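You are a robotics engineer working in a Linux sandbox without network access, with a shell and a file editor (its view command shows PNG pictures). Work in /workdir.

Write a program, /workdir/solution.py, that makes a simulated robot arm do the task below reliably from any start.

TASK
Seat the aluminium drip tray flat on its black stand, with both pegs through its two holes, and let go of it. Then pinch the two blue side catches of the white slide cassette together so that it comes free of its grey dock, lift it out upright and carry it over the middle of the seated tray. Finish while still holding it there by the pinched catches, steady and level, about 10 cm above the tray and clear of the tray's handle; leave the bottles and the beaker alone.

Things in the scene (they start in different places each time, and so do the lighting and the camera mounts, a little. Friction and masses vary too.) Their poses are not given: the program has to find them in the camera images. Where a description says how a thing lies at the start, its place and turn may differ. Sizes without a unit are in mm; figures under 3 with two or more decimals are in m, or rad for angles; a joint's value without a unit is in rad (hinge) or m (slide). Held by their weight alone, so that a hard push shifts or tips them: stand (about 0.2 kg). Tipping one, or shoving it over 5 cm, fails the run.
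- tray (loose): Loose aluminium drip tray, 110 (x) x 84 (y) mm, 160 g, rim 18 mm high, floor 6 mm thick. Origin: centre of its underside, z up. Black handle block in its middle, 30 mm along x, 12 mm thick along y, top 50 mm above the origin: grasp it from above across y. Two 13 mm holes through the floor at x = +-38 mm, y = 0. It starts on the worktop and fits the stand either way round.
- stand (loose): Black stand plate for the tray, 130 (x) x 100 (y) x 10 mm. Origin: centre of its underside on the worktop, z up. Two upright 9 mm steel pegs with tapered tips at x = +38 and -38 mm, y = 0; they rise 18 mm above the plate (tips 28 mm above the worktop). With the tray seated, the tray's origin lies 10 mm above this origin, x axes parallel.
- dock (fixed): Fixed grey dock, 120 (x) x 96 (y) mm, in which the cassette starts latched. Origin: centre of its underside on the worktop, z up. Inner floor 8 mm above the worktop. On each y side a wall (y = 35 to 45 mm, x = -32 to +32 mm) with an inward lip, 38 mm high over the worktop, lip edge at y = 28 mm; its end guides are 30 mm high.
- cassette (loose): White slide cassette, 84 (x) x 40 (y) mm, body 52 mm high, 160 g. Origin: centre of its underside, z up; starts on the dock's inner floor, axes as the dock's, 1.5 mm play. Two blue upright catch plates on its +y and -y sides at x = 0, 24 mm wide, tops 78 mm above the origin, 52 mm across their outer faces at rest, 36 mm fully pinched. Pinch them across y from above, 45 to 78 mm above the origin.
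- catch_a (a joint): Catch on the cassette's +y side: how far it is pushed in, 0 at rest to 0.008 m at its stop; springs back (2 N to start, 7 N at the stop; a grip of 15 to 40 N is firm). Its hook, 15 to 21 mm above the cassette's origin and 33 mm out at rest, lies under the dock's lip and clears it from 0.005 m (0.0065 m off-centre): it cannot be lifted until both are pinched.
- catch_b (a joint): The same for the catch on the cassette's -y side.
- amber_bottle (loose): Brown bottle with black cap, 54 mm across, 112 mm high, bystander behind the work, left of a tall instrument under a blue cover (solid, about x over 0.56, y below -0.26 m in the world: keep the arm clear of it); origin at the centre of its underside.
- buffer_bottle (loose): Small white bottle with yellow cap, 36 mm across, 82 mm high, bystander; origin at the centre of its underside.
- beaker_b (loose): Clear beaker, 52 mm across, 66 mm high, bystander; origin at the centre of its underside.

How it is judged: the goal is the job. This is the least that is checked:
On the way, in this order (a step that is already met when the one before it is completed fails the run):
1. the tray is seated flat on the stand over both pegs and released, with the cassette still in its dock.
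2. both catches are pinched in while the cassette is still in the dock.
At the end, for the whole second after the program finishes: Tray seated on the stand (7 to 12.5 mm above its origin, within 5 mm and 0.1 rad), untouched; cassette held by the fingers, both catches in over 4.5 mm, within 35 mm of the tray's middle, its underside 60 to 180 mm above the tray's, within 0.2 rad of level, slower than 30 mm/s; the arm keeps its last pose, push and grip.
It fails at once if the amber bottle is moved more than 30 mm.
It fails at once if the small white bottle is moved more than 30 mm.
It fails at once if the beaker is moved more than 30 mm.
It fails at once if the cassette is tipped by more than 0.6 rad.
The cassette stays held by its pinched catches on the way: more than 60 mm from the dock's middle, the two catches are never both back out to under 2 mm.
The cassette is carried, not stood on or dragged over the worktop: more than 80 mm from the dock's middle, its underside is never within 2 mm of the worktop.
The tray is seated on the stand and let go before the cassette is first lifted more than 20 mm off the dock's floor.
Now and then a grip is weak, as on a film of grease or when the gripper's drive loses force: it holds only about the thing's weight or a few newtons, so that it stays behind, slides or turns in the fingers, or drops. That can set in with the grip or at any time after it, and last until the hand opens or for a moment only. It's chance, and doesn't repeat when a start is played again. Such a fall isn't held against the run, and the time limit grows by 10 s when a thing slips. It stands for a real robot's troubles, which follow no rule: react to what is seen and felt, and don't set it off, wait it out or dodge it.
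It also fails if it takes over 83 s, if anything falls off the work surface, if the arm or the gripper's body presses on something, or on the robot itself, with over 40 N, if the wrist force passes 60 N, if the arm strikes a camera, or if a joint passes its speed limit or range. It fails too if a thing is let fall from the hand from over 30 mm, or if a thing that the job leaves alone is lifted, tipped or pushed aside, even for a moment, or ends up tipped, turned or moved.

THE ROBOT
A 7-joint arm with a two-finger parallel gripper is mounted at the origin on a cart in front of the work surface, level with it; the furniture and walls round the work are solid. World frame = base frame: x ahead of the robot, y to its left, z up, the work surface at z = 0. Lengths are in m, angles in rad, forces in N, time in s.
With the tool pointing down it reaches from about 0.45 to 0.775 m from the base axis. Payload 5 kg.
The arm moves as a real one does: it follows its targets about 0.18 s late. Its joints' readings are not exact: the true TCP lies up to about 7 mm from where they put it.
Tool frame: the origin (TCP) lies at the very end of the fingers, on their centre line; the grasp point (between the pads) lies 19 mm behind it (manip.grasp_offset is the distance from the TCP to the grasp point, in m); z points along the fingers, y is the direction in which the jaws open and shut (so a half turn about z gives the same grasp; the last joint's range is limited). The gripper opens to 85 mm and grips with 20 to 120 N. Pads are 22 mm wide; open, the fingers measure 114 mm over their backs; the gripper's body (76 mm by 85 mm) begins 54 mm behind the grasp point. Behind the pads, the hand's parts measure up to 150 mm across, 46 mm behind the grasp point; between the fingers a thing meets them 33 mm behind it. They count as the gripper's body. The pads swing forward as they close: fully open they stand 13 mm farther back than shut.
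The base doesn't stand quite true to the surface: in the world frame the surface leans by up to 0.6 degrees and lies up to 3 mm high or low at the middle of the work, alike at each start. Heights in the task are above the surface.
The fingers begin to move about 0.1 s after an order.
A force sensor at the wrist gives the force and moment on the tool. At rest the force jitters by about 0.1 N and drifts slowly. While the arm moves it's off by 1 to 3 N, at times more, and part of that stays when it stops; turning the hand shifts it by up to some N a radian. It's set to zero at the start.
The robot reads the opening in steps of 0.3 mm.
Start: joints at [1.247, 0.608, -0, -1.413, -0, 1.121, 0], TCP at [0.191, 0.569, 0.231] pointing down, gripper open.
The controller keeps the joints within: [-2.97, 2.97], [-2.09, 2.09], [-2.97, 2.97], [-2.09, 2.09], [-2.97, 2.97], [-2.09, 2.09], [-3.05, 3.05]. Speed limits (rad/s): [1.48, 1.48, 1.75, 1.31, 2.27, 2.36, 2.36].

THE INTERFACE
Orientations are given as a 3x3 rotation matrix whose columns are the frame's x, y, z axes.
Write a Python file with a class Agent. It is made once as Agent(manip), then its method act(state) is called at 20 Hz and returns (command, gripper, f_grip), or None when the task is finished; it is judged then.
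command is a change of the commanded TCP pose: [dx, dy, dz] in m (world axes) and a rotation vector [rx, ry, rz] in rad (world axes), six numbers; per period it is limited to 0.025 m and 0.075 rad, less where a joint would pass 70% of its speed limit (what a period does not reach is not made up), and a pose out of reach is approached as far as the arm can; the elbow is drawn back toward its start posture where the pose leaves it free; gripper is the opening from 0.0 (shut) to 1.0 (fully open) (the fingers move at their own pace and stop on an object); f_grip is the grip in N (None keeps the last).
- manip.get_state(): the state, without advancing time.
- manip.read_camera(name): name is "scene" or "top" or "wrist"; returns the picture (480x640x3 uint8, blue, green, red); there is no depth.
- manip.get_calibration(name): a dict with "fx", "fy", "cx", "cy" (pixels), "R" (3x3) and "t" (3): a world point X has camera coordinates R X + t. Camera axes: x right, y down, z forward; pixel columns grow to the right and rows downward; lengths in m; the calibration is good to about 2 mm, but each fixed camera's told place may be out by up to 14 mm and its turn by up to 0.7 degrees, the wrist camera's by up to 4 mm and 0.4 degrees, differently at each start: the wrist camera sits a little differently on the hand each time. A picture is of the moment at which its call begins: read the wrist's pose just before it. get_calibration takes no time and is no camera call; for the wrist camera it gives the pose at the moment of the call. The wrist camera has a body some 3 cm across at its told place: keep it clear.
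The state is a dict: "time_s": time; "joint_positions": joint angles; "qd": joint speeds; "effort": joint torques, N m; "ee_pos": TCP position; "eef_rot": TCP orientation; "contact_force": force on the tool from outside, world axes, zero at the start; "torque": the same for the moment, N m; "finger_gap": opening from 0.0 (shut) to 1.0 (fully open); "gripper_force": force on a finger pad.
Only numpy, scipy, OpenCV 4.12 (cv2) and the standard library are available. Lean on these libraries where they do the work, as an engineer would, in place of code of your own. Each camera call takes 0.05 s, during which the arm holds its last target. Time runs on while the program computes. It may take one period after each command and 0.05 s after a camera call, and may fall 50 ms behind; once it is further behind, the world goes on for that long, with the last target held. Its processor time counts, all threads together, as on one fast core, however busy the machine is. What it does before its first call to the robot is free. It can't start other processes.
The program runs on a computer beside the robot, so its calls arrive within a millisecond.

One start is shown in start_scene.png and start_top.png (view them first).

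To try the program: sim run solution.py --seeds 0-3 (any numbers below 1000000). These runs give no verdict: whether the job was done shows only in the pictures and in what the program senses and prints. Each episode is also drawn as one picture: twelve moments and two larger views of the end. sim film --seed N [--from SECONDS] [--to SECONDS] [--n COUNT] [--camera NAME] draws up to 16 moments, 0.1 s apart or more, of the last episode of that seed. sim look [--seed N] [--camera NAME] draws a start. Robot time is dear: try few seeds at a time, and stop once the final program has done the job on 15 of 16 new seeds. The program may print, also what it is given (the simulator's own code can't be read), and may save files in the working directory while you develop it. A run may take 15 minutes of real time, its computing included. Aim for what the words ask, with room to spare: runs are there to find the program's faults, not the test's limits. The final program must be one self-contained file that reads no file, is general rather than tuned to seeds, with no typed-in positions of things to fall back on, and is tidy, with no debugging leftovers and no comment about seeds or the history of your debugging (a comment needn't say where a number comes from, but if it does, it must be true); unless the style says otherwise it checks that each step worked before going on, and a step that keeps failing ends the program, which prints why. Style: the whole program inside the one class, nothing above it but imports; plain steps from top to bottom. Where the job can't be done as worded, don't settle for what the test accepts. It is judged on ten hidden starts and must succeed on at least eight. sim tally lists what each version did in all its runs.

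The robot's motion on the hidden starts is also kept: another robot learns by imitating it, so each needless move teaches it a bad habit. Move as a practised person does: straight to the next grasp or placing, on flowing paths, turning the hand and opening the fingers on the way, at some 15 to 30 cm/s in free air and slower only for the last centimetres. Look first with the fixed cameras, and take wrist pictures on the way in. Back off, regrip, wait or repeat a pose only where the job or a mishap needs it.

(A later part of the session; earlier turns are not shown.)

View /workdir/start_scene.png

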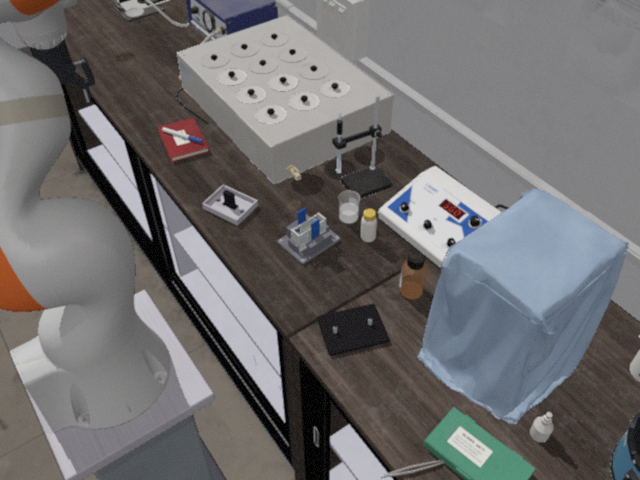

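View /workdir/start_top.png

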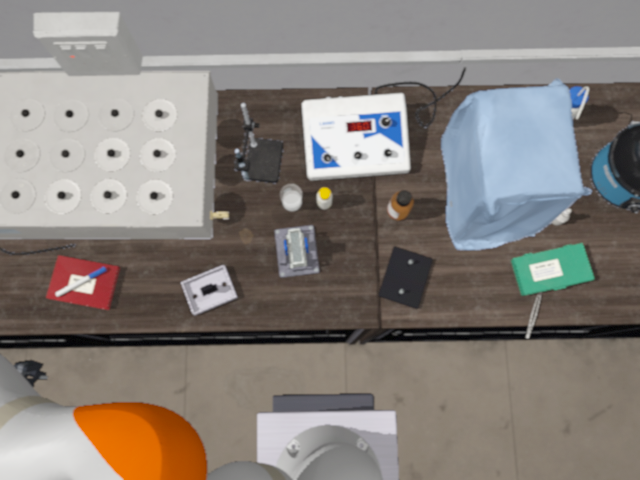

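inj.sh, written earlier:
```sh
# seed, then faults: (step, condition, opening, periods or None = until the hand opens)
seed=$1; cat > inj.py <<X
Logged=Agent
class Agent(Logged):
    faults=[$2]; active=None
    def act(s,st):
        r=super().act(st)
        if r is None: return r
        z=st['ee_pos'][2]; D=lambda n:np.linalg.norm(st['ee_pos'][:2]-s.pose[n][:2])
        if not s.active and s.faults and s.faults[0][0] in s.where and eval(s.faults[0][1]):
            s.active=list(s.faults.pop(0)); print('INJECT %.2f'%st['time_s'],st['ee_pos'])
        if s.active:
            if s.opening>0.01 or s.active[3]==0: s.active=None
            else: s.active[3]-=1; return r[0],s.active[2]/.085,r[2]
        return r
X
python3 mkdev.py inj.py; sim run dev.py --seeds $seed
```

```bash
cd /workdir && cat -n solution.py | sed -n 1,380p
```

```bash
cd /workdir && cat -n solution.py | sed -n 381,800p; cat mkdev.py; cat fits.py; cat inj.sh; ls -t data | head
```

```text
     1	import cv2
     2	import numpy as np
     3	from scipy.optimize import least_squares
     4	from scipy.spatial.distance import cdist
     5	from scipy.spatial.transform import Rotation
     6	
     7	
     8	class Agent:
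     9	    """Seats the drip tray on its stand, then holds the pinched cassette over it.
    10	
    11	    The top camera gives rough poses; outlines fitted to wrist pictures refine them on the way in.
    12	    A pose is [x, y, z, yaw, pitch, roll]; the hand has no pitch or roll when it points down.
    13	    Each step is a generator that yields one command a period and raises RuntimeError if it fails.
    14	    """
    15	
    16	    PERIOD = 0.05
    17	    TRIES = 5
    18	    STROKE = 0.085                                      # full opening of the fingers
    19	    GRIP = 25.0
    20	    CRUISE = 0.27
    21	    METRIC = np.array([1, 1, 1, 0.24, 0.24, 0.24])      # path length per m and per rad
    22	    INNER_REACH = 0.44
    23	    WORK_AREA = (0.32, -0.42), (0.68, 0.50)             # the part of the bench that is searched
    24	    INSTRUMENT = (0.56, -0.26)                          # corner of the covered instrument's zone
    25	    CAMERA = [(0.075, 0)]                               # the wrist camera's place, as x and y in the hand
    26	    HAND = [(0.095, 0.02), (0.095, -0.02),              # corners of the camera and of the fingers' links
    27	            (0.014, 0.066), (0.014, -0.066), (-0.014, 0.066), (-0.014, -0.066)]
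    28	    LOW, OVER_CASSETTE, OVER_CLUTTER = 0.075, 0.115, 0.155      # heights at which to travel
    29	
    30	    TRAY_GRASP, CATCH_GRASP = 0.025, 0.046              # TCP above the thing's origin
    31	    TRAY_OPENING, CATCH_OPENING = 0.030, 0.066
    32	    LEAN = 0.22                                         # roll of the hand away from a close neighbour
    33	    SEAT = 0.0115                                       # seated tray over the stand, as the camera sees it
    34	    HANDLE_GAP = 0.008, 0.015                           # finger gap on the handle
    35	    PINCHED_GAP = 0.024, 0.040                          # finger gap on the pinched catches
    36	
    37	    # Outlines for the wrist camera: boxes (centre, size, edge radius) in mm.
    38	    BOXES = {
    39	        "tray": [((0, 0, 9), (110, 84, 18), 1.5)],
    40	        "stand": [((0, 0, 5), (130, 100, 10), 2.0)],
    41	        "cassette": [((0, 24.5, 46.5), (24, 3, 63), 1.0), ((0, -24.5, 46.5), (24, 3, 63), 1.0)],
    42	    }
    43	    BLEED = {"tray": 0.65, "stand": -0.4, "cassette": 0.0}      # pixels by which blur widens an outline
    44	
    45	    # Looks from above: height of the main face in m, then patches (x, y, length, width, BGR) in mm.
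    46	    WOOD, BLUE = (58, 66, 80), (170, 80, 30)
    47	    LOOKS = {
    48	        "cassette": (0.055, [(0, 0, 60, 76, (120, 118, 122)), (0, 0, 84, 34, (200, 200, 200)),
    49	                             (0, 24, 26, 12, BLUE), (0, -24, 26, 12, BLUE)]),
    50	        "tray": (0.012, [(0, 0, 130, 104, WOOD), (0, 0, 110, 84, (210, 210, 210)),
    51	                         (0, 0, 32, 16, (40, 40, 40)), (38, 0, 11, 11, WOOD), (-38, 0, 11, 11, WOOD)]),
    52	        "stand": (0.010, [(0, 0, 154, 124, WOOD), (0, 0, 130, 100, (52, 50, 50)),
    53	                          (38, 0, 8, 8, (130, 130, 130)), (-38, 0, 8, 8, (130, 130, 130))]),
    54	    }
    55	    CELL, HALF_CELLS = 0.004, 24                        # grid and half width of the templates
    56	    TURNS = np.arange(-9, 9) * np.pi / 18
    57	
    58	    def __init__(self, manip):
    59	        cv2.setNumThreads(1)
    60	        self.manip = manip
    61	        self.templates = {name: [self.template(name, yaw) for yaw in self.TURNS] for name in self.LOOKS}
    62	        self.state = None
    63	        self.target = None          # commanded pose of the hand
    64	        self.opening = self.STROKE
    65	        self.pose = {}              # latest estimate of each thing
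    66	        self.sighted = {}           # things that the wrist camera has measured, with the doubt in their height
    67	        self.clutter = None         # places taken up by other things
    68	        self.lean = {}              # roll that keeps the hand's wide links clear at the tray and the stand
    69	        self.load = None            # frame of the held tray in the hand
    70	        self.hang = None            # frame of the held cassette in the hand
    71	        self.pinch = None           # that frame and the catches' picture rows when first pinched
    72	        self.off_centre = 0.0       # where the wrist camera puts the middle of the jaws, along the hand's y
    73	        self.last_look = 0.0
    74	        self.steps = self.job()
    75	
    76	    def act(self, state):
    77	        self.state = state
    78	        return next(self.steps, None)
    79	
    80	    # ---------------------------------------------------------------- the job
    81	
    82	    def job(self):
    83	        self.target = self.vector(self.hand_frame(self.state))
    84	        try:
    85	            self.survey()
    86	            yield from self.attempt(self.place_tray, self.recover_tray)
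    87	            yield from self.attempt(self.fetch_cassette, self.recover_cassette)
    88	        except RuntimeError as trouble:
    89	            print(f"Stopped: {trouble}.")
    90	        else:
    91	            print("Done: the tray is seated and the cassette is held over it.")
    92	
    93	    def attempt(self, step, recover):
    94	        for _ in range(self.TRIES - 1):
    95	            try:
    96	                return (yield from step())
    97	            except RuntimeError as trouble:
    98	                print(f"At {self.state['time_s']:.1f} s {trouble}; trying again.")
    99	            yield from recover()
   100	        yield from step()
   101	
   102	    def place_tray(self):
   103	        if self.load is None:
   104	            if self.seated():
   105	                return
   106	            yield from self.pick_tray()
   107	        yield from self.seat_tray()
   108	        yield from self.release_tray()
   109	
   110	    def fetch_cassette(self):
   111	        if self.hang is None:
   112	            yield from self.pinch_cassette()
   113	        yield from self.present_cassette()
   114	
   115	    # ---------------------------------------------------------------- steps
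   116	
   117	    def survey(self):
   118	        view = self.picture("top")
   119	        for name in self.LOOKS:
   120	            pose, score = self.spot(name, view, *self.WORK_AREA, self.pose.values())
   121	            if score < 0.55:
   122	                raise RuntimeError(f"the {name} is not in sight")
   123	            self.pose[name] = pose
   124	        self.pose["cassette"][2] = 0.008        # it stands on the dock's floor
   125	        self.clutter = self.find_clutter(view)
   126	        self.face("stand")
   127	        self.face("tray", self.target[3], self.pose["stand"][3])
   128	        self.lean = {name: self.lean_away(name) for name in ("tray", "stand")}
   129	
   130	    def pick_tray(self):
   131	        self.face("tray", self.target[3], self.pose["stand"][3])
   132	        lean = self.lean.pop("tray", 0)
   133	        yield from self.reach_for("tray", self.TRAY_GRASP, self.TRAY_OPENING, lean)
   134	        if lean:
   135	            yield from self.nudge_tray(-np.sign(lean))
   136	        yield from self.move_fingers(0, swing=0.001)
   137	        if not self.gap_within(self.HANDLE_GAP):
   138	            raise RuntimeError("the fingers missed the tray's handle")
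   139	        view = self.look()
   140	        if not self.sight("tray", view, reach=0.006):
   141	            raise RuntimeError("the tray does not show in the fingers")
   142	        self.load = np.linalg.inv(view["hand"]) @ self.matrix(self.pose["tray"])
   143	        self.off_centre = (self.load @ (0, 0, self.TRAY_GRASP, 1))[1]
   144	
   145	    def nudge_tray(self, side):
   146	        """Slides the tray along its y with one open finger, which makes room to bring the hand upright."""
   147	        self.pose["tray"][:3] += self.matrix(self.pose["tray"])[:3, 1] * side * 0.024
   148	        ahead = self.shifted(0, side * (self.TRAY_OPENING / 2 - 0.006), self.TRAY_GRASP)
   149	        yield from self.glide(lambda: self.hand_pose("tray", ahead), 0, limit=lambda left: 0.08)
   150	        yield from self.settle(0.002)
   151	        self.sight("tray", self.look(), reach=0.012)
   152	        yield from self.reach_for("tray", self.TRAY_GRASP, self.TRAY_OPENING)
   153	
   154	    def seat_tray(self):
   155	        """Carries the tray to the stand and lowers it over the pegs until it touches down."""
   156	        self.sighted.pop("stand", None)
   157	        lean, looks, forces = self.lean["stand"], [], []
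   158	        seat = self.matrix([0, 0.003 * lean, self.SEAT + 0.042 * abs(lean), 0, 0, lean])    # lower edge on the plate
   159	        pressed = self.shifted(0, 0, -0.003) @ seat
   160	
   161	        def watch(left):
   162	            if self.gap() < self.HANDLE_GAP[0]:
   163	                raise RuntimeError("the tray slipped out of the fingers")
   164	            if self.load[2, 2] < np.cos(0.3):
   165	                raise RuntimeError("the tray has turned too far in the fingers")
   166	            if left > 0.025 and self.look_due("stand", 0.13):
   167	                view = self.look()
   168	                self.sight_load(view)
   169	                self.track("stand", view, looks)
   170	            forces.append(self.state["contact_force"][2])
   171	            return left < 0.03 and forces[-1] > np.median(forces[-10:]) + 3
   172	
   173	        def limit(left):
   174	            if "stand" not in self.sighted:
   175	                return 3 * max(left - 0.055, 0)
   176	            creep = 0.004 + 2 * self.sighted["stand"]
   177	            return min(0.004 + 4 * max(left - creep, 0), 0.06 + 3 * max(left - 0.02, 0))
   178	
   179	        yield from self.glide(lambda: self.hand_pose("stand", pressed @ np.linalg.inv(self.load)),
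   180	                              self.headroom("stand") + self.TRAY_GRASP, watch, limit)
   181	        yield from self.halt(lift=0.0007)
   182	        if not (self.sight_load(self.look()) and self.seated(seat)):
   183	            raise RuntimeError("the tray did not go down over the pegs")
   184	
   185	    def release_tray(self):
   186	        self.load = None
   187	        yield from self.move_fingers(self.TRAY_OPENING + 0.05 * abs(self.lean["stand"]))
   188	        if self.gap() < 0.022:
   189	            raise RuntimeError("the fingers did not let go of the tray")
   190	        self.pose["tray"][2:] = self.pose["stand"][2:] + (self.SEAT, 0, 0, 0)
   191	        if not (self.sight("tray", self.look()) and self.seated()):
   192	            raise RuntimeError("the tray does not lie flat on the stand")
   193	
   194	    def pinch_cassette(self):
   195	        self.face("cassette", self.target[3])
   196	        yield from self.reach_for("cassette", self.CATCH_GRASP, self.CATCH_OPENING)
   197	        yield from self.move_fingers(0, swing=0.006)
   198	        view = self.look()
   199	        rows = self.catch_rows(view)
   200	        if rows is None or not self.gap_within(self.PINCHED_GAP):
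   201	            raise RuntimeError("the catches are not pinched")
   202	        self.hang = self.shifted(0, self.off_centre, self.pose["cassette"][2] - view["hand"][2, 3])
   203	        self.pinch = self.hang, rows
   204	
   205	    def present_cassette(self):
   206	        """Lifts the cassette out and holds it level and still over the middle of the tray."""
   207	        tray, floor = self.pose["tray"], self.pose["cassette"][2] + self.CATCH_GRASP
   208	        yaw = min(self.target[3] + 0.1 * np.arange(-40, 41), key=lambda yaw: (
   209	            abs(yaw - self.target[3]) + self.awkwardness(tray, yaw, self.HAND)))
   210	        self.pose["show"] = np.r_[tray[:2], tray[2] + 0.1, yaw, 0, 0]
   211	
   212	        def watch(left):
   213	            if not self.gap_within(self.PINCHED_GAP):
   214	                raise RuntimeError("the grip on the catches gave way")
   215	
   216	        def limit(left):
   217	            return 0.03 + 3 * max(self.target[2] - floor, 0)
   218	
   219	        height = self.headroom("show") + self.CATCH_GRASP + 0.012
   220	        for _ in range(3):
   221	            yield from self.glide(lambda: self.hand_pose("show", np.linalg.inv(self.hang)), height, watch, limit)
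   222	            yield from self.settle(0.001, watch)
   223	            before, height = self.hang, 0
   224	            if not self.sight_hang(self.look()):
   225	                raise RuntimeError("the cassette does not show in the fingers")
   226	            moved = self.vector(np.linalg.inv(before) @ self.hang)
   227	            if abs(moved[2]) < 0.003 and abs(moved[4]) < 0.05:
   228	                return
   229	        raise RuntimeError("the cassette keeps sliding in the fingers")
   230	
   231	    def reach_for(self, name, height, opening, lean=0.0):
   232	        """Brings the open fingers round a thing, measuring it on the way in."""
   233	        grasp, looks = self.matrix([0, -self.off_centre - 0.012 * lean, height, 0, 0, lean]), []
   234	        clear = min(self.target[2] + 0.04, 0.1)
   235	        aside = np.linalg.norm(((self.hand_pose(name, grasp) - self.target) * self.METRIC)[[0, 1, 3]])
   236	        hover = 0 if name in self.sighted and aside < 0.015 else max(self.headroom(name), 0.14)
   237	
   238	        def watch(left):
   239	            if self.state["ee_pos"][2] > clear:
   240	                self.opening = opening
   241	            if left > 0.012 and self.look_due(name, 0.1):
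   242	                self.track(name, self.look(), looks)
   243	
   244	        def limit(left):
   245	            return 0.03 + 3 * left if name in self.sighted else 3 * max(left - 0.07, 0)
   246	
   247	        yield from self.glide(lambda: self.hand_pose(name, grasp), hover, watch, limit)
   248	        yield from self.settle(0.005)
   249	
   250	    # ---------------------------------------------------------------- mishaps
   251	
   252	    def recover_tray(self):
   253	        """Keeps a tray that is still held for another try; otherwise finds where it lies."""
   254	        if self.load is not None and self.gap_within(self.HANDLE_GAP):
   255	            if self.sight_load(self.look()) or self.state["ee_pos"][2] > 0.06:
   256	                return
   257	        self.load = None
   258	        yield from self.move_fingers(self.TRAY_OPENING)
   259	        yield from self.find_again("tray")
   260	
   261	    def recover_cassette(self):
   262	        """Takes a loosely held cassette back to where it stood, to pinch it afresh there."""
   263	        if self.hang is not None and self.gap() > self.PINCHED_GAP[0]:
   264	            view = self.look()
   265	            self.sight_hang(view)
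   266	            if (view["hand"] @ self.hang)[2, 3] > self.pose["cassette"][2] + 0.025:
   267	                rest = self.shifted(0, 0, 0.018) @ np.linalg.inv(self.hang)     # hooks just over the dock's lips
   268	                yield from self.glide(lambda: self.hand_pose("cassette", rest),
   269	                                      self.headroom("cassette") + self.CATCH_GRASP + 0.012,
   270	                                      lambda left: self.gap() < self.PINCHED_GAP[1], lambda left: 0.01 + 3 * left)
   271	                yield from self.settle(0.002)
   272	                if self.gap_within(self.PINCHED_GAP):
   273	                    return
   274	        self.hang = None
   275	        yield from self.move_fingers(self.CATCH_OPENING)
   276	        yield from self.find_again("cassette")
   277	
   278	    def find_again(self, name):
   279	        """Looks for a lost thing under the hand, then from higher up, then with the fixed cameras."""
   280	        for height in (0.135, 0.23):
   281	            above = np.r_[self.target[:2], max(height, self.target[2]), self.target[3], 0, 0]
   282	            yield from self.glide(lambda: above, 0)
   283	            yield from self.settle(0.01)
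   284	            view = self.look()
   285	            rough, _ = self.spot(name, view, above[:2] - 0.15, above[:2] + 0.15)
   286	            if self.sight_lying(name, view, [self.pose[name], rough]):
   287	                return
   288	        others = [self.pose["cassette" if name == "tray" else "tray"]]
   289	        found = [self.spot(name, self.picture(camera), *self.WORK_AREA, others) for camera in ("top", "scene")]
   290	        pose, score = max(found, key=lambda pair: pair[1])
   291	        if score < 0.6:
   292	            raise RuntimeError(f"the {name} is not to be found standing upright")
   293	        self.pose[name] = pose
   294	        self.sighted.pop(name, None)
   295	
   296	    # ---------------------------------------------------------------- motion
   297	
   298	    def command(self, pose):
   299	        """One period's command, which takes the target to the given hand pose."""
   300	        turn = self.matrix(pose)[:3, :3] @ self.matrix(self.target)[:3, :3].T
   301	        change = np.r_[pose[:3] - self.target[:3], Rotation.from_matrix(turn).as_rotvec()]
   302	        self.target = pose.copy()
   303	        return change, self.opening / self.STROKE, self.GRIP
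   304	
   305	    def glide(self, aim, height, watch=lambda left: False, limit=lambda left: np.inf):
   306	        """Follows the route to the pose aim(), whose changes are blended in on the way.
   307	
   308	        watch and limit get the path length left: watch may end the move, limit caps the speed.
   309	        """
   310	        planned, began = aim(), self.state["time_s"]
   311	        path = self.route(planned, height)
   312	        marks = np.r_[0, np.cumsum(np.linalg.norm(np.diff(path, axis=0) * self.METRIC, axis=1))]
   313	        left, speed, shift = marks[-1], 0.0, np.zeros(6)
   314	        while not watch(left):
   315	            if self.state["time_s"] > began + 0.4 and np.linalg.norm(self.state["contact_force"]) > 15:
   316	                yield from self.halt()
   317	                raise RuntimeError("the hand met something in its way")
   318	            owed = aim() - planned - shift
   319	            size = np.linalg.norm(owed * self.METRIC)
   320	            if left == 0 and size < 2e-4:
   321	                return
   322	            shift += owed * min(0.5, 0.004 / max(size, 1e-6))
   323	            speed = min(speed + 0.8 * self.PERIOD, self.CRUISE, np.sqrt(0.8 * left) + 0.005, limit(left))
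   324	            left = max(left - speed * self.PERIOD, 0)
   325	            yield self.command(np.array([np.interp(marks[-1] - left, marks, axis) for axis in path.T]) + shift)
   326	
   327	    def route(self, goal, height):
   328	        """Dense path up to a height, across and down to the goal, with rounded corners."""
   329	        rise, fall = self.target.copy(), goal.copy()
   330	        rise[2], fall[2] = max(rise[2], height), max(fall[2], height)
   331	        stops, path = [self.target, rise, fall, goal], [self.target]
   332	        share = np.linspace(0, 1, 24)[:, None]
   333	        for before, corner, after in zip(stops, stops[1:], stops[2:]):
   334	            ends = []
   335	            for other in (before, after):
   336	                length = np.linalg.norm((other - corner) * self.METRIC)
   337	                cut = 0.045 if np.allclose(other[:2], corner[:2]) else 0.08
   338	                ends.append(corner + (other - corner) * min(cut / max(length, 1e-6), 0.5))
   339	            path.extend(path[-1] + share * (ends[0] - path[-1]))
   340	            path.extend((1 - share) ** 2 * ends[0] + 2 * share * (1 - share) * corner + share ** 2 * ends[1])
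   341	        path = np.array(path + [goal])
   342	        inner = min(self.INNER_REACH, np.hypot(*self.target[:2]), np.hypot(*goal[:2]))
   343	        path[:, :2] *= np.maximum(inner / np.hypot(path[:, :1], path[:, 1:2]), 1)
   344	        return path
   345	
   346	    def headroom(self, name):
   347	        """The lowest safe height at which to travel to a thing."""
   348	        way = self.route(self.pose[name], 0)[:, :2]
   349	        if (cdist(way, self.clutter) < 0.1).any():
   350	            return self.OVER_CLUTTER
   351	        if self.load is not None and (cdist(way, [self.pose["cassette"][:2]]) < 0.14).any():
   352	            return self.OVER_CASSETTE
   353	        return self.LOW
   354	
   355	    def settle(self, within, watch=lambda left: False):
   356	        """Lets the lagging hand come up to its target."""
   357	        for _ in range(20):
   358	            watch(0)
   359	            if np.linalg.norm(self.state["ee_pos"] - self.target[:3]) < within:
   360	                return
   361	            yield self.command(self.target)
   362	        yield from self.halt()
   363	        raise RuntimeError("the hand did not get where it was sent")
   364	
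   365	    def halt(self, lift=0.0):
   366	        """Takes the target back to where the lagging hand is."""
   367	        here = self.vector(self.hand_frame(self.state)) + [0, 0, lift, 0, 0, 0]
   368	        here[3] = self.nearest_yaw(here[3], self.target[3])
   369	        while (size := np.linalg.norm((here - self.target) * self.METRIC)) > 1e-6:
   370	            yield self.command(self.target + (here - self.target) * min(1, 0.012 / size))
   371	
   372	    def move_fingers(self, opening, swing=0.0):
   373	        """Opens or shuts the fingers until they rest; the hand rises by the pads' forward swing."""
   374	        self.opening, gaps = opening, []
   375	        while len(gaps) < 5 or (len(gaps) < 40 and abs(gaps[-1] - gaps[-2]) > 0.0007):
   376	            yield self.command(self.target + [0, 0, swing * (len(gaps) == 3), 0, 0, 0])
   377	            gaps.append(self.gap())
   378	
   379	    def gap(self):
   380	        return self.state["finger_gap"] * self.STROKE
```

```text
   381	
   382	    def gap_within(self, bounds):
   383	        return bounds[0] < self.gap() < bounds[1]
   384	
   385	    def face(self, name, *neighbours):
   386	        """Of a thing's two equal headings, takes the one that needs least turning and suits the wrist."""
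   387	        pose = self.pose[name]
   388	        yaw = min(pose[3] + np.pi * np.arange(-2, 3),
   389	                  key=lambda yaw: self.awkwardness(pose, yaw, self.CAMERA) + sum(abs(yaw - n) for n in neighbours))
   390	        pose[4:] *= np.cos(yaw - pose[3])
   391	        pose[3] = yaw
   392	
   393	    def awkwardness(self, place, yaw, parts):
   394	        """Large where the last joint would near its limit or parts of the hand the covered instrument."""
   395	        twist = abs(yaw - np.arctan2(place[1], place[0]))
   396	        x, y = (place[:2] + np.array(parts) @ self.matrix([0, 0, 0, yaw, 0, 0])[:2, :2].T - self.INSTRUMENT).T
   397	        return 0.1 * twist + 100 * (twist > 2.75) + 10 * ((x > -0.025) & (y < -0.015)).any()
   398	
   399	    def lean_away(self, name):
   400	        """The roll that takes the hand's wide links away from clutter close beside a thing, or 0."""
   401	        x, y = ((self.clutter - self.pose[name][:2]) @ self.matrix(self.pose[name])[:2, :2]).T
   402	        close = np.hypot(np.maximum(np.abs(x) - 0.015, 0), np.maximum(np.abs(y) - 0.066, 0)) < 0.01
   403	        return self.LEAN * np.sign(y[close].mean()) if close.any() else 0.0
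   404	
   405	    def hand_pose(self, name, frame):
   406	        """The hand's pose when it has the given frame in a thing's own axes."""
   407	        pose = self.vector(self.matrix(self.pose[name]) @ frame)
   408	        pose[3] = self.nearest_yaw(pose[3], self.pose[name][3])
   409	        return pose
   410	
   411	    # ---------------------------------------------------------------- keeping track of the things
   412	
   413	    def look_due(self, name, within):
   414	        near = np.linalg.norm(self.state["ee_pos"][:2] - self.pose[name][:2]) < within
   415	        facing = abs(self.target[3] - self.pose[name][3]) < 0.7
   416	        return near and facing and self.state["time_s"] > self.last_look + 0.35
   417	
   418	    def look(self):
   419	        self.last_look = self.state["time_s"]
   420	        return self.picture("wrist")
   421	
   422	    def track(self, name, view, looks):
   423	        """Takes in one more picture of a thing that is being approached."""
   424	        looks.append(self.sight(name, view))
   425	        if len(looks) >= 6 and name not in self.sighted:
   426	            raise RuntimeError(f"the {name} is not where it was expected")
   427	
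   428	    def sight(self, name, view, reach=0.0):
   429	        """Updates a resting thing's pose from a wrist picture; False if it does not show."""
   430	        doubt = [0.004, 0.004, 0.004, 0.03, 0.001, 0.001]
   431	        if name not in self.sighted:
   432	            doubt, reach = [0.03, 0.03, 0.008, 0.2, 0.001, 0.001], 0.036
   433	        pose, height_doubt, share = self.measure(name, view, self.pose[name], doubt, reach, self.load)
   434	        if share > 0.6:
   435	            self.pose[name], self.sighted[name] = pose, height_doubt
   436	        return share > 0.6
   437	
   438	    def sight_lying(self, name, view, guesses):
   439	        """Measures a thing that has slipped; it may rest on something, the tray even askew."""
   440	        fits = []
   441	        for guess in guesses:
   442	            for height in (0.003, 0.02):
   443	                level = np.r_[guess[:2], height, self.nearest_yaw(guess[3], self.target[3]), 0, 0]
   444	                fit = self.measure(name, view, level, [0.03, 0.03, 0.02, 0.2, 0.001, 0.001], reach=0.036)
   445	                fits.append(fit)
   446	                if name == "tray":
   447	                    pose, height_doubt, share = self.measure(name, view, fit[0], [0.03, 0.03, 0.02, 0.2, 0.2, 0.2])
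   448	                    if 0.05 < np.hypot(*pose[4:]) < 0.5:
   449	                        fits.append((pose, height_doubt, share - 0.05))
   450	        pose, height_doubt, share = max(fits, key=lambda fit: fit[2] * (-0.012 < fit[0][2] < 0.06))
   451	        found = share > 0.75 and -0.012 < pose[2] < 0.06
   452	        if found:
   453	            self.pose[name], self.sighted[name] = pose, height_doubt
   454	        return found
   455	
   456	    def sight_load(self, view):
   457	        """Updates how the tray hangs in the fingers, where it may have slid or turned."""
   458	        for slide in (0, -0.012, 0.012):
   459	            for pitch in (0, -0.2, 0.2):
   460	                guess = self.vector(view["hand"] @ self.slipped(slide, pitch) @ self.load)
   461	                guess[3] = self.nearest_yaw(guess[3], self.target[3])
   462	                pose, _, share = self.measure("tray", view, guess, [0.005, 0.002, 0.008, 0.01, 0.1, 0.001])
   463	                seen = np.linalg.inv(view["hand"]) @ self.matrix(pose)
   464	                moved = (np.abs(self.vector(seen) - self.vector(self.load)) > [0.001] * 3 + [0.025] * 3).any()
   465	                if share > (0.85 if moved else 0.65):
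   466	                    self.load = seen if moved else self.load
   467	                    self.pose["tray"] = pose
   468	                    return True
   469	        return False
   470	
   471	    def sight_hang(self, view):
   472	        """Updates how the cassette hangs from how far the catches' two ends have moved in the picture."""
   473	        rows, (first_hang, first_rows) = self.catch_rows(view), self.pinch
   474	        if rows is None:
   475	            return False
   476	        ends = np.array([[0.012, 0, 0.015], [-0.012, 0, 0.078]])
   477	
   478	        def rows_after(slip):
   479	            return self.project(view["camera"] @ view["hand"] @ self.slipped(*slip) @ first_hang, ends)[:, 1]
   480	
   481	        slip = least_squares(lambda slip: rows_after(slip) - rows_after((0, 0)) - (rows - first_rows), (0, 0)).x
   482	        self.hang = self.slipped(*slip) @ first_hang
   483	        return True
   484	
   485	    def seated(self, seat=None):
   486	        """Whether the tray was last seen down over the pegs: flat, or in the given frame on the stand."""
   487	        seat = self.matrix(self.pose["stand"]) @ (self.shifted(0, 0, self.SEAT) if seat is None else seat)
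   488	        offset = self.vector(np.linalg.inv(seat) @ self.matrix(self.pose["tray"]))
   489	        return (np.hypot(*offset[:2]) < 0.008 and abs(offset[2]) < 0.004 + self.sighted.get("stand", 0)
   490	                and abs(np.sin(offset[3])) < 0.1 and np.hypot(*offset[4:]) < 0.06)
   491	
   492	    # ---------------------------------------------------------------- rough search
   493	
   494	    def picture(self, name):
   495	        state, c = self.manip.get_state(), self.manip.get_calibration(name)
   496	        lens = np.array([[c["fx"], 0, c["cx"]], [0, c["fy"], c["cy"]], [0, 0, 1]])
   497	        return {"image": self.manip.read_camera(name), "camera": lens @ np.c_[c["R"], c["t"]], "focal": c["fx"],
   498	                "hand": self.hand_frame(state), "gap": state["finger_gap"] * self.STROKE}
   499	
   500	    @staticmethod
   501	    def shades(image):
   502	        """Log brightness and blueness; shadows leave the blueness unchanged."""
   503	        log = np.log(image.astype(np.float32) + 12)
   504	        return cv2.GaussianBlur(np.dstack([log.mean(2), 2.5 * (log[..., 0] - log[..., 2])]), (0, 0), 0.8)
   505	
   506	    def template(self, name, yaw):
   507	        """A thing's normalised shades from above, and the mask of the cells that count."""
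   508	        cells, fine = 2 * self.HALF_CELLS + 1, 4
   509	        canvas = np.full((cells * fine, cells * fine, 4), self.LOOKS[name][1][0][4] + (0,), np.uint8)
   510	        turn = self.matrix([0, 0, 0, yaw, 0, 0])[:2, :2]
   511	        for x, y, length, width, colour in self.LOOKS[name][1]:
   512	            quad = self.corners((x, y, 0), (length, width, 0))[[0, 2, 6, 4], :2] @ turn.T
   513	            pixels = (quad / self.CELL + cells / 2) * fine - 0.5
   514	            cv2.fillConvexPoly(canvas, np.round(pixels * 16).astype(np.int32), colour + (255,), shift=4)
   515	        canvas = cv2.resize(canvas, (cells, cells), interpolation=cv2.INTER_AREA)
   516	        shades, mask = self.shades(canvas[..., :3]), (canvas[..., 3] > 128).astype(np.float32)
   517	        shades = (shades - shades[mask > 0].mean(0)) * mask[..., None]
   518	        return shades / np.linalg.norm(shades), mask
   519	
   520	    def plan_view(self, view, low, high, height):
   521	        """A picture's shades laid out on a level grid between two corners; columns run along x."""
   522	        size = np.ceil(np.subtract(high, low) / self.CELL).astype(int)
   523	        plane = np.array([[self.CELL, 0, low[0]], [0, self.CELL, low[1]], [0, 0, height], [0, 0, 1]])
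   524	        return self.shades(cv2.warpPerspective(cv2.blur(view["image"], (2, 2)), view["camera"] @ plane, tuple(size),
   525	                                               flags=cv2.WARP_INVERSE_MAP | cv2.INTER_LINEAR,
   526	                                               borderMode=cv2.BORDER_REPLICATE))
   527	
   528	    def spot(self, name, view, low, high, taken=()):
   529	        """Best likeness of a thing between two corners on the worktop: rough pose and score."""
   530	        margin = self.HALF_CELLS * self.CELL
   531	        flat = self.plan_view(view, np.subtract(low, margin), np.add(high, margin), self.LOOKS[name][0])
   532	        if name == "stand":     # bright or blue neighbours would outweigh its faint contrast
   533	            wood = np.median(flat, (0, 1))
   534	            flat[(flat > wood + (0.5, 1.1)).any(2)] = wood
   535	        layers = [*cv2.split(flat), (flat ** 2).sum(2)]
   536	        scores = []
   537	        for shades, mask in self.templates[name]:
   538	            light, blue, square = (cv2.matchTemplate(layer, mask, cv2.TM_CCORR) for layer in layers)
   539	            spread = np.maximum(square - (light ** 2 + blue ** 2) / mask.sum(), 20.0)
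   540	            scores.append(cv2.matchTemplate(flat, shades, cv2.TM_CCORR) / np.sqrt(spread))
   541	        scores = np.array(scores)
   542	        x, y = np.meshgrid(low[0] + self.CELL * np.arange(scores.shape[2]),
   543	                           low[1] + self.CELL * np.arange(scores.shape[1]))
   544	        scores[:, (x > self.INSTRUMENT[0] - 0.02) & (y < self.INSTRUMENT[1] - 0.02)] = 0
   545	        for other in taken:
   546	            scores[:, np.hypot(x - other[0], y - other[1]) < 0.07] = 0
   547	        turn, row, column = np.unravel_index(scores.argmax(), scores.shape)
   548	        return np.array([x[row, column], y[row, column], 0, self.TURNS[turn], 0, 0]), scores.max()
   549	
   550	    def find_clutter(self, view):
   551	        """Places behind the bench's front strip that show neither wood nor one of the three things."""
   552	        low, high = np.add(self.WORK_AREA[0], (0.1, 0)), self.WORK_AREA[1]
   553	        flat = self.plan_view(view, low, high, 0)
   554	        light, blue = cv2.split(flat - np.median(flat, (0, 1)))
   555	        odd = ((light > 0.35) | (blue > 0.3) | (blue < -0.55)).astype(np.uint8)
   556	        odd = cv2.morphologyEx(odd, cv2.MORPH_OPEN, np.ones((5, 5)))
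   557	        odd |= cv2.dilate(odd & (blue > 1.1), np.ones((7, 7)))      # the blue cover is solid beyond its skirt
   558	        places = np.argwhere(odd.T) * self.CELL + low
   559	        for pose in self.pose.values():
   560	            local = (places - pose[:2]) @ self.matrix(pose)[:2, :2]
   561	            places = places[(np.abs(local) > (0.08, 0.07)).any(1)]
   562	        return places
   563	
   564	    # ---------------------------------------------------------------- fine measuring
   565	
   566	    def measure(self, name, view, guess, doubt, reach=0.0, load=None):
   567	        """Fits a thing's outline to a wrist picture.
   568	
   569	        doubt is how far each part of the guessed pose may be out and reach how far to search first.
   570	        Gives the pose, the doubt left in its height and the share of the outline that was found.
   571	        """
   572	        layer, mask = self.contrast(name, view), self.hidden(view, load)
   573	        pose = self.sweep(name, view, guess, layer, mask, reach) if reach else guess
   574	        stiffness = np.array(doubt) ** -2
   575	        for span in (12, 7, 4, 3):
   576	            points, normals, rounding = self.outline(name, view, pose, mask)
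   577	            if len(points) < 25:
   578	                return guess, doubt[2], 0.0
   579	
   580	            def across(p):
   581	                return (self.project(view["camera"] @ self.matrix(p), points) * normals).sum(1) + rounding
   582	
   583	            expected = self.project(view["camera"] @ self.matrix(pose), points) + normals * rounding[:, None]
   584	            offsets, strong = self.nearest_edges(layer, expected, normals, span)
   585	            start = across(pose)
   586	            jacobian = np.array([across(pose + step) - start for step in np.eye(6) * 1e-4]).T / 1e-4
   587	            miss = offsets
   588	            for _ in range(4):
   589	                weight = strong / (1 + (miss / (span / 4)) ** 2) ** 2
   590	                covariance = np.linalg.inv((jacobian.T * weight) @ jacobian + np.diag(stiffness))
   591	                pose = pose + covariance @ (jacobian.T @ (weight * miss) + stiffness * (guess - pose))
   592	                miss = start + offsets - across(pose)
   593	        good = strong & (np.abs(miss) < 1.5)
   594	        both_ways = np.linalg.eigvalsh(normals[good].T @ normals[good])[0] > 3
   595	        return pose, np.sqrt(covariance[2, 2]), good.mean() * both_ways
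   596	
   597	    def nearest_edges(self, layer, pixels, normals, span):
   598	        """How far along each normal the steepest fall lies, and whether it is a real edge."""
   599	        offsets = np.arange(-span - 2, span + 2.1, 0.5)
   600	        profile = self.sample(layer, pixels[:, None] + offsets[:, None] * normals[:, None])
   601	        fall = profile[:, :-4] - profile[:, 4:]
   602	        peak = fall[:, 2:-2].argmax(1)[:, None] + np.arange(5)
   603	        near = np.take_along_axis(fall, peak, 1)
   604	        weight = near - near.min(1, keepdims=True) + 1e-6
   605	        return (weight * offsets[peak + 2]).sum(1) / weight.sum(1), near[:, 2] > 0.07
   606	
   607	    def sweep(self, name, view, pose, layer, mask, reach):
   608	        """Slides and turns the outline about a rough pose to where its edges are strongest."""
   609	        points, normals, _ = self.outline(name, view, pose, mask)
   610	        if len(points) < 20:
   611	            return pose
   612	        keep = slice(None, None, max(1, len(points) // 50))
   613	        points, normals = points[keep], normals[keep]
   614	        soft = cv2.GaussianBlur(layer, (0, 0), 2.0)
   615	        steps = np.arange(-reach, reach + 1e-4, 0.003)
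   616	        shifts = np.array([(x, y, 0) for x in steps for y in steps])
   617	        best = (-np.inf, pose)
   618	        for turn in np.arange(-3, 4) * 0.06:
   619	            turned = pose + [0, 0, 0, turn, 0, 0]
   620	            frame = self.matrix(turned)
   621	            pixels = self.project(view["camera"], points @ frame[:3, :3].T + frame[:3, 3] + shifts[:, None])
   622	            fall = self.sample(soft, pixels - 3 * normals) - self.sample(soft, pixels + 3 * normals)
   623	            score = (np.clip(fall, -0.2, 0.2) * (self.sample(mask, pixels) == 0)).sum(1)
   624	            if score.max() > best[0]:
   625	                best = (score.max(), turned + np.r_[shifts[score.argmax()], 0, 0, 0])
   626	        return best[1]
   627	
   628	    def outline(self, name, view, pose, mask):
   629	        """Visible points on a thing's outline, their outward normals and edge radii in pixels."""
   630	        camera = view["camera"] @ self.matrix(pose)
   631	        rows = [np.empty((0, 6))]
   632	        for centre, size, radius in self.BOXES[name]:
   633	            corners = self.corners(centre, np.array(size) - 2 * radius)
   634	            pixels = self.project(camera, corners)
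   635	            ring = cv2.convexHull(pixels.astype(np.float32), returnPoints=False).ravel()
   636	            for a, b in zip(ring, np.roll(ring, -1)):
   637	                along = pixels[b] - pixels[a]
   638	                length = np.linalg.norm(along)
   639	                count = 12 if name == "cassette" else int(min(length, 400) / 3)
   640	                normal = np.array([along[1], -along[0]]) / max(length, 1e-6)
   641	                points = np.linspace(corners[a], corners[b], count + 2)[1:-1]
   642	                rows.append(np.c_[points, np.tile([*normal, radius / 1000], (count, 1))])
   643	        rows = np.vstack(rows)
   644	        if name == "cassette":
   645	            rows = rows[(rows[:, 2] > 0.052) | (rows[:, 0] > 0.009)]    # its body hides the rest of the catches
   646	        points, normals = rows[:, :3], rows[:, 3:5]
   647	        rounding = rows[:, 5] * view["focal"] / (points @ camera[2, :3] + camera[2, 3]) + self.BLEED[name]
   648	        u, v = np.round(self.project(camera, points) + normals * rounding[:, None]).astype(int).T
   649	        free = mask[np.clip(v, 0, mask.shape[0] - 1), np.clip(u, 0, mask.shape[1] - 1)] == 0
   650	        return points[free], normals[free], rounding[free]
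   651	
   652	    def catch_rows(self, view):
   653	        """First and last picture row in which blue catches show between the fingers, or None."""
   654	        between = self.cover(view, [(view["hand"], (0, 0, -10), (70, 50, 90))])
   655	        rows = np.flatnonzero(((self.contrast("cassette", view) > 0.2) * between).sum(1) >= 4)
   656	        return rows[[0, -1]] if len(rows) > 40 else None
   657	
   658	    @staticmethod
   659	    def contrast(name, view):
   660	        """A picture in which the thing is brighter than whatever lies round it."""
   661	        if name not in view:
   662	            blue, _, red = cv2.split(cv2.GaussianBlur(view["image"], (0, 0), 0.7).astype(np.float32) + 5)
   663	            blueness = cv2.log(blue / red)
   664	            view["stand"] = blueness
   665	            view["tray"] = 0.4 * (cv2.log(blue) + blueness)
   666	            view["cassette"] = 0.4 * np.clip(blueness - 0.15, 0, 0.8)
   667	        return view[name]
   668	
   669	    def hidden(self, view, load):
   670	        """Mask of the picture's border and of what the gripper and a held tray cover."""
   671	        hand, side = view["hand"], 500 * view["gap"] + 8
   672	        boxes = [(hand, (0, side, 28), (26, 24, 58)), (hand, (0, -side, 28), (26, 24, 58)),
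   673	                 (hand, (0, 0, 80), (32, 170, 66))]
   674	        if load is not None:
   675	            boxes.append((hand @ load, (0, 0, 9), (114, 88, 20)))
   676	        return np.pad(self.cover(view, boxes)[6:-6, 6:-6], 6, constant_values=1)
   677	
   678	    def cover(self, view, boxes):
   679	        """Mask of the pixels covered by boxes (frame, centre and size in mm)."""
   680	        mask = np.zeros(view["image"].shape[:2], np.uint8)
   681	        for frame, centre, size in boxes:
   682	            pixels = self.project(view["camera"] @ frame, self.corners(centre, size))
   683	            cv2.fillConvexPoly(mask, cv2.convexHull(np.round(pixels).astype(np.int32)), 1)
   684	        return mask
   685	
   686	    @staticmethod
   687	    def sample(layer, pixels):
   688	        return cv2.remap(layer, pixels.astype(np.float32), None, cv2.INTER_LINEAR, borderMode=cv2.BORDER_REPLICATE)
   689	
   690	    # ---------------------------------------------------------------- geometry
   691	
   692	    @staticmethod
   693	    def matrix(pose):
   694	        frame = np.eye(4)
   695	        frame[:3, :3], frame[:3, 3] = Rotation.from_euler("ZYX", pose[3:]).as_matrix(), pose[:3]
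   696	        return frame
   697	
   698	    @staticmethod
   699	    def vector(frame):
   700	        return np.r_[frame[:3, 3], Rotation.from_matrix(frame[:3, :3]).as_euler("ZYX")]
   701	
   702	    def shifted(self, x, y, z):
   703	        return self.matrix([x, y, z, 0, 0, 0])
   704	
   705	    def slipped(self, slide, pitch):
   706	        """Motion, in the hand's frame, of a thing that slides along the pads and turns between them."""
   707	        return self.matrix([0, 0, 0.013 + slide, 0, pitch, 0]) @ self.shifted(0, 0, -0.013)
   708	
   709	    @staticmethod
   710	    def hand_frame(state):
   711	        """The tool frame turned so that its z points up along the fingers."""
   712	        frame = np.eye(4)
   713	        frame[:3, :3], frame[:3, 3] = state["eef_rot"] @ np.diag([1, -1, -1]), state["ee_pos"]
   714	        return frame
   715	
   716	    @staticmethod
   717	    def nearest_yaw(yaw, reference):
   718	        return yaw + np.pi * np.round((reference - yaw) / np.pi)
   719	
   720	    @staticmethod
   721	    def corners(centre, size):
   722	        signs = np.array([(x, y, z) for x in (-1, 1) for y in (-1, 1) for z in (-1, 1)])
   723	        return (np.array(centre) + signs * np.array(size) / 2) / 1000
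   724	
   725	    @staticmethod
   726	    def project(camera, points):
   727	        seen = points @ camera[:, :3].T + camera[:, 3]
   728	        return seen[..., :2] / np.maximum(seen[..., 2:], 0.01)
# builds dev.py: solution.py plus logging
import sys
s=open('solution.py').read()
s+='''

import pickle, time
Base=Agent
class Agent(Base):
    def __init__(s,m):
        s.n=0,0,0; s.f=open('data/run_%d.pkl'%time.time_ns(),'wb'); s.log=[]; s.pics=[]; s.fits=[]; super().__init__(m); np.set_printoptions(precision=4,suppress=True,linewidth=200)
    def picture(s,n):
        v=super().picture(n); s.pics.append(dict(v,t=s.state['time_s'],cam=n)); return v
    def measure(s,name,view,guess,doubt,*a,**k):
        r=super().measure(name,view,guess,doubt,*a,**k)
        s.fits.append((len(s.pics)-1,name,guess.copy(),doubt,(a,k),np.r_[r[0],r[1],r[2]]))
        return r
    def seated(s,*a):
        o=s.vector(np.linalg.inv(s.matrix(s.pose["stand"])) @ s.matrix(s.pose["tray"]))
        if abs(o[:2]).max()<.08 and (VERB or s.load is None): print('seat',o,'sd %.4f'%s.sighted.get('stand',0),s.lean)
        return super().seated(*a)
    def sight_hang(s,v):
        r=super().sight_hang(v); print('hang',r,s.vector(s.hang),'gap %.1f'%(s.gap()*1000),'over tray',s.vector(v['hand']@s.hang)[:3]-s.pose['tray'][:3]); return r
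    def act(s,st):
        r=super().act(st)
        g=s.steps; names=[]
        while g is not None and hasattr(g,'gi_code'): names.append(g.gi_code.co_name); g=g.gi_yieldfrom
        s.where='/'.join(names[2:])
        s.log.append((st,s.target.copy(),s.opening,s.where))
        pickle.dump((s.log[s.n[0]:],s.pics[s.n[1]:],s.fits[s.n[2]:]),s.f); s.f.flush(); s.n=len(s.log),len(s.pics),len(s.fits)
        return r
'''
s+='VERB=%s\n'%('v' in sys.argv)
for a in sys.argv[1:]:
    if a.endswith('.py'): s+=open(a).read()
open('dev.py','w').write(s)
import sys,numpy as np,cv2
from ld import load
from solution import Agent
np.set_printoptions(precision=4,suppress=True,linewidth=200)
log,pics,fits=load(int(sys.argv[1]))
for k,n,g,d,kw,p in fits: print('%.2f'%pics[k]['t'],k,n,'hand',pics[k]['hand'][:3,3].round(4),p)
w=[cv2.putText(cv2.resize(p['image'],(480,360)),'%d %.2f'%(i,p['t']),(5,20),0,.6,(0,255,255),2) for i,p in enumerate(pics)][int(sys.argv[2]):][:16]
w+=[w[0]*0]*(-len(w)%4)
cv2.imwrite(sys.argv[3] if len(sys.argv)>3 else 'm.png',np.vstack([np.hstack(w[i:i+4]) for i in range(0,len(w),4)]))
# seed, then faults: (step, condition, opening, periods or None = until the hand opens)
seed=$1; cat > inj.py <<X
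Logged=Agent
class Agent(Logged):
    faults=[$2]; active=None
    def act(s,st):
        r=super().act(st)
        if r is None: return r
        z=st['ee_pos'][2]; D=lambda n:np.linalg.norm(st['ee_pos'][:2]-s.pose[n][:2])
        if not s.active and s.faults and s.faults[0][0] in s.where and eval(s.faults[0][1]):
            s.active=list(s.faults.pop(0)); print('INJECT %.2f'%st['time_s'],st['ee_pos'])
        if s.active:
            if s.opening>0.01 or s.active[3]==0: s.active=None
            else: s.active[3]-=1; return r[0],s.active[2]/.085,r[2]
        return r
X
python3 mkdev.py inj.py; sim run dev.py --seeds $seed
run_1799224839889585845.pkl
run_1799224816085738920.pkl
run_1799224782157076112.pkl
run_1799224736024225755.pkl
run_1799224709082092425.pkl
run_1799224681027380818.pkl
run_1799224656302356494.pkl
run_1799224326579004677.pkl
run_1799224288076448468.pkl
run_1799224272373220476.pkl
```

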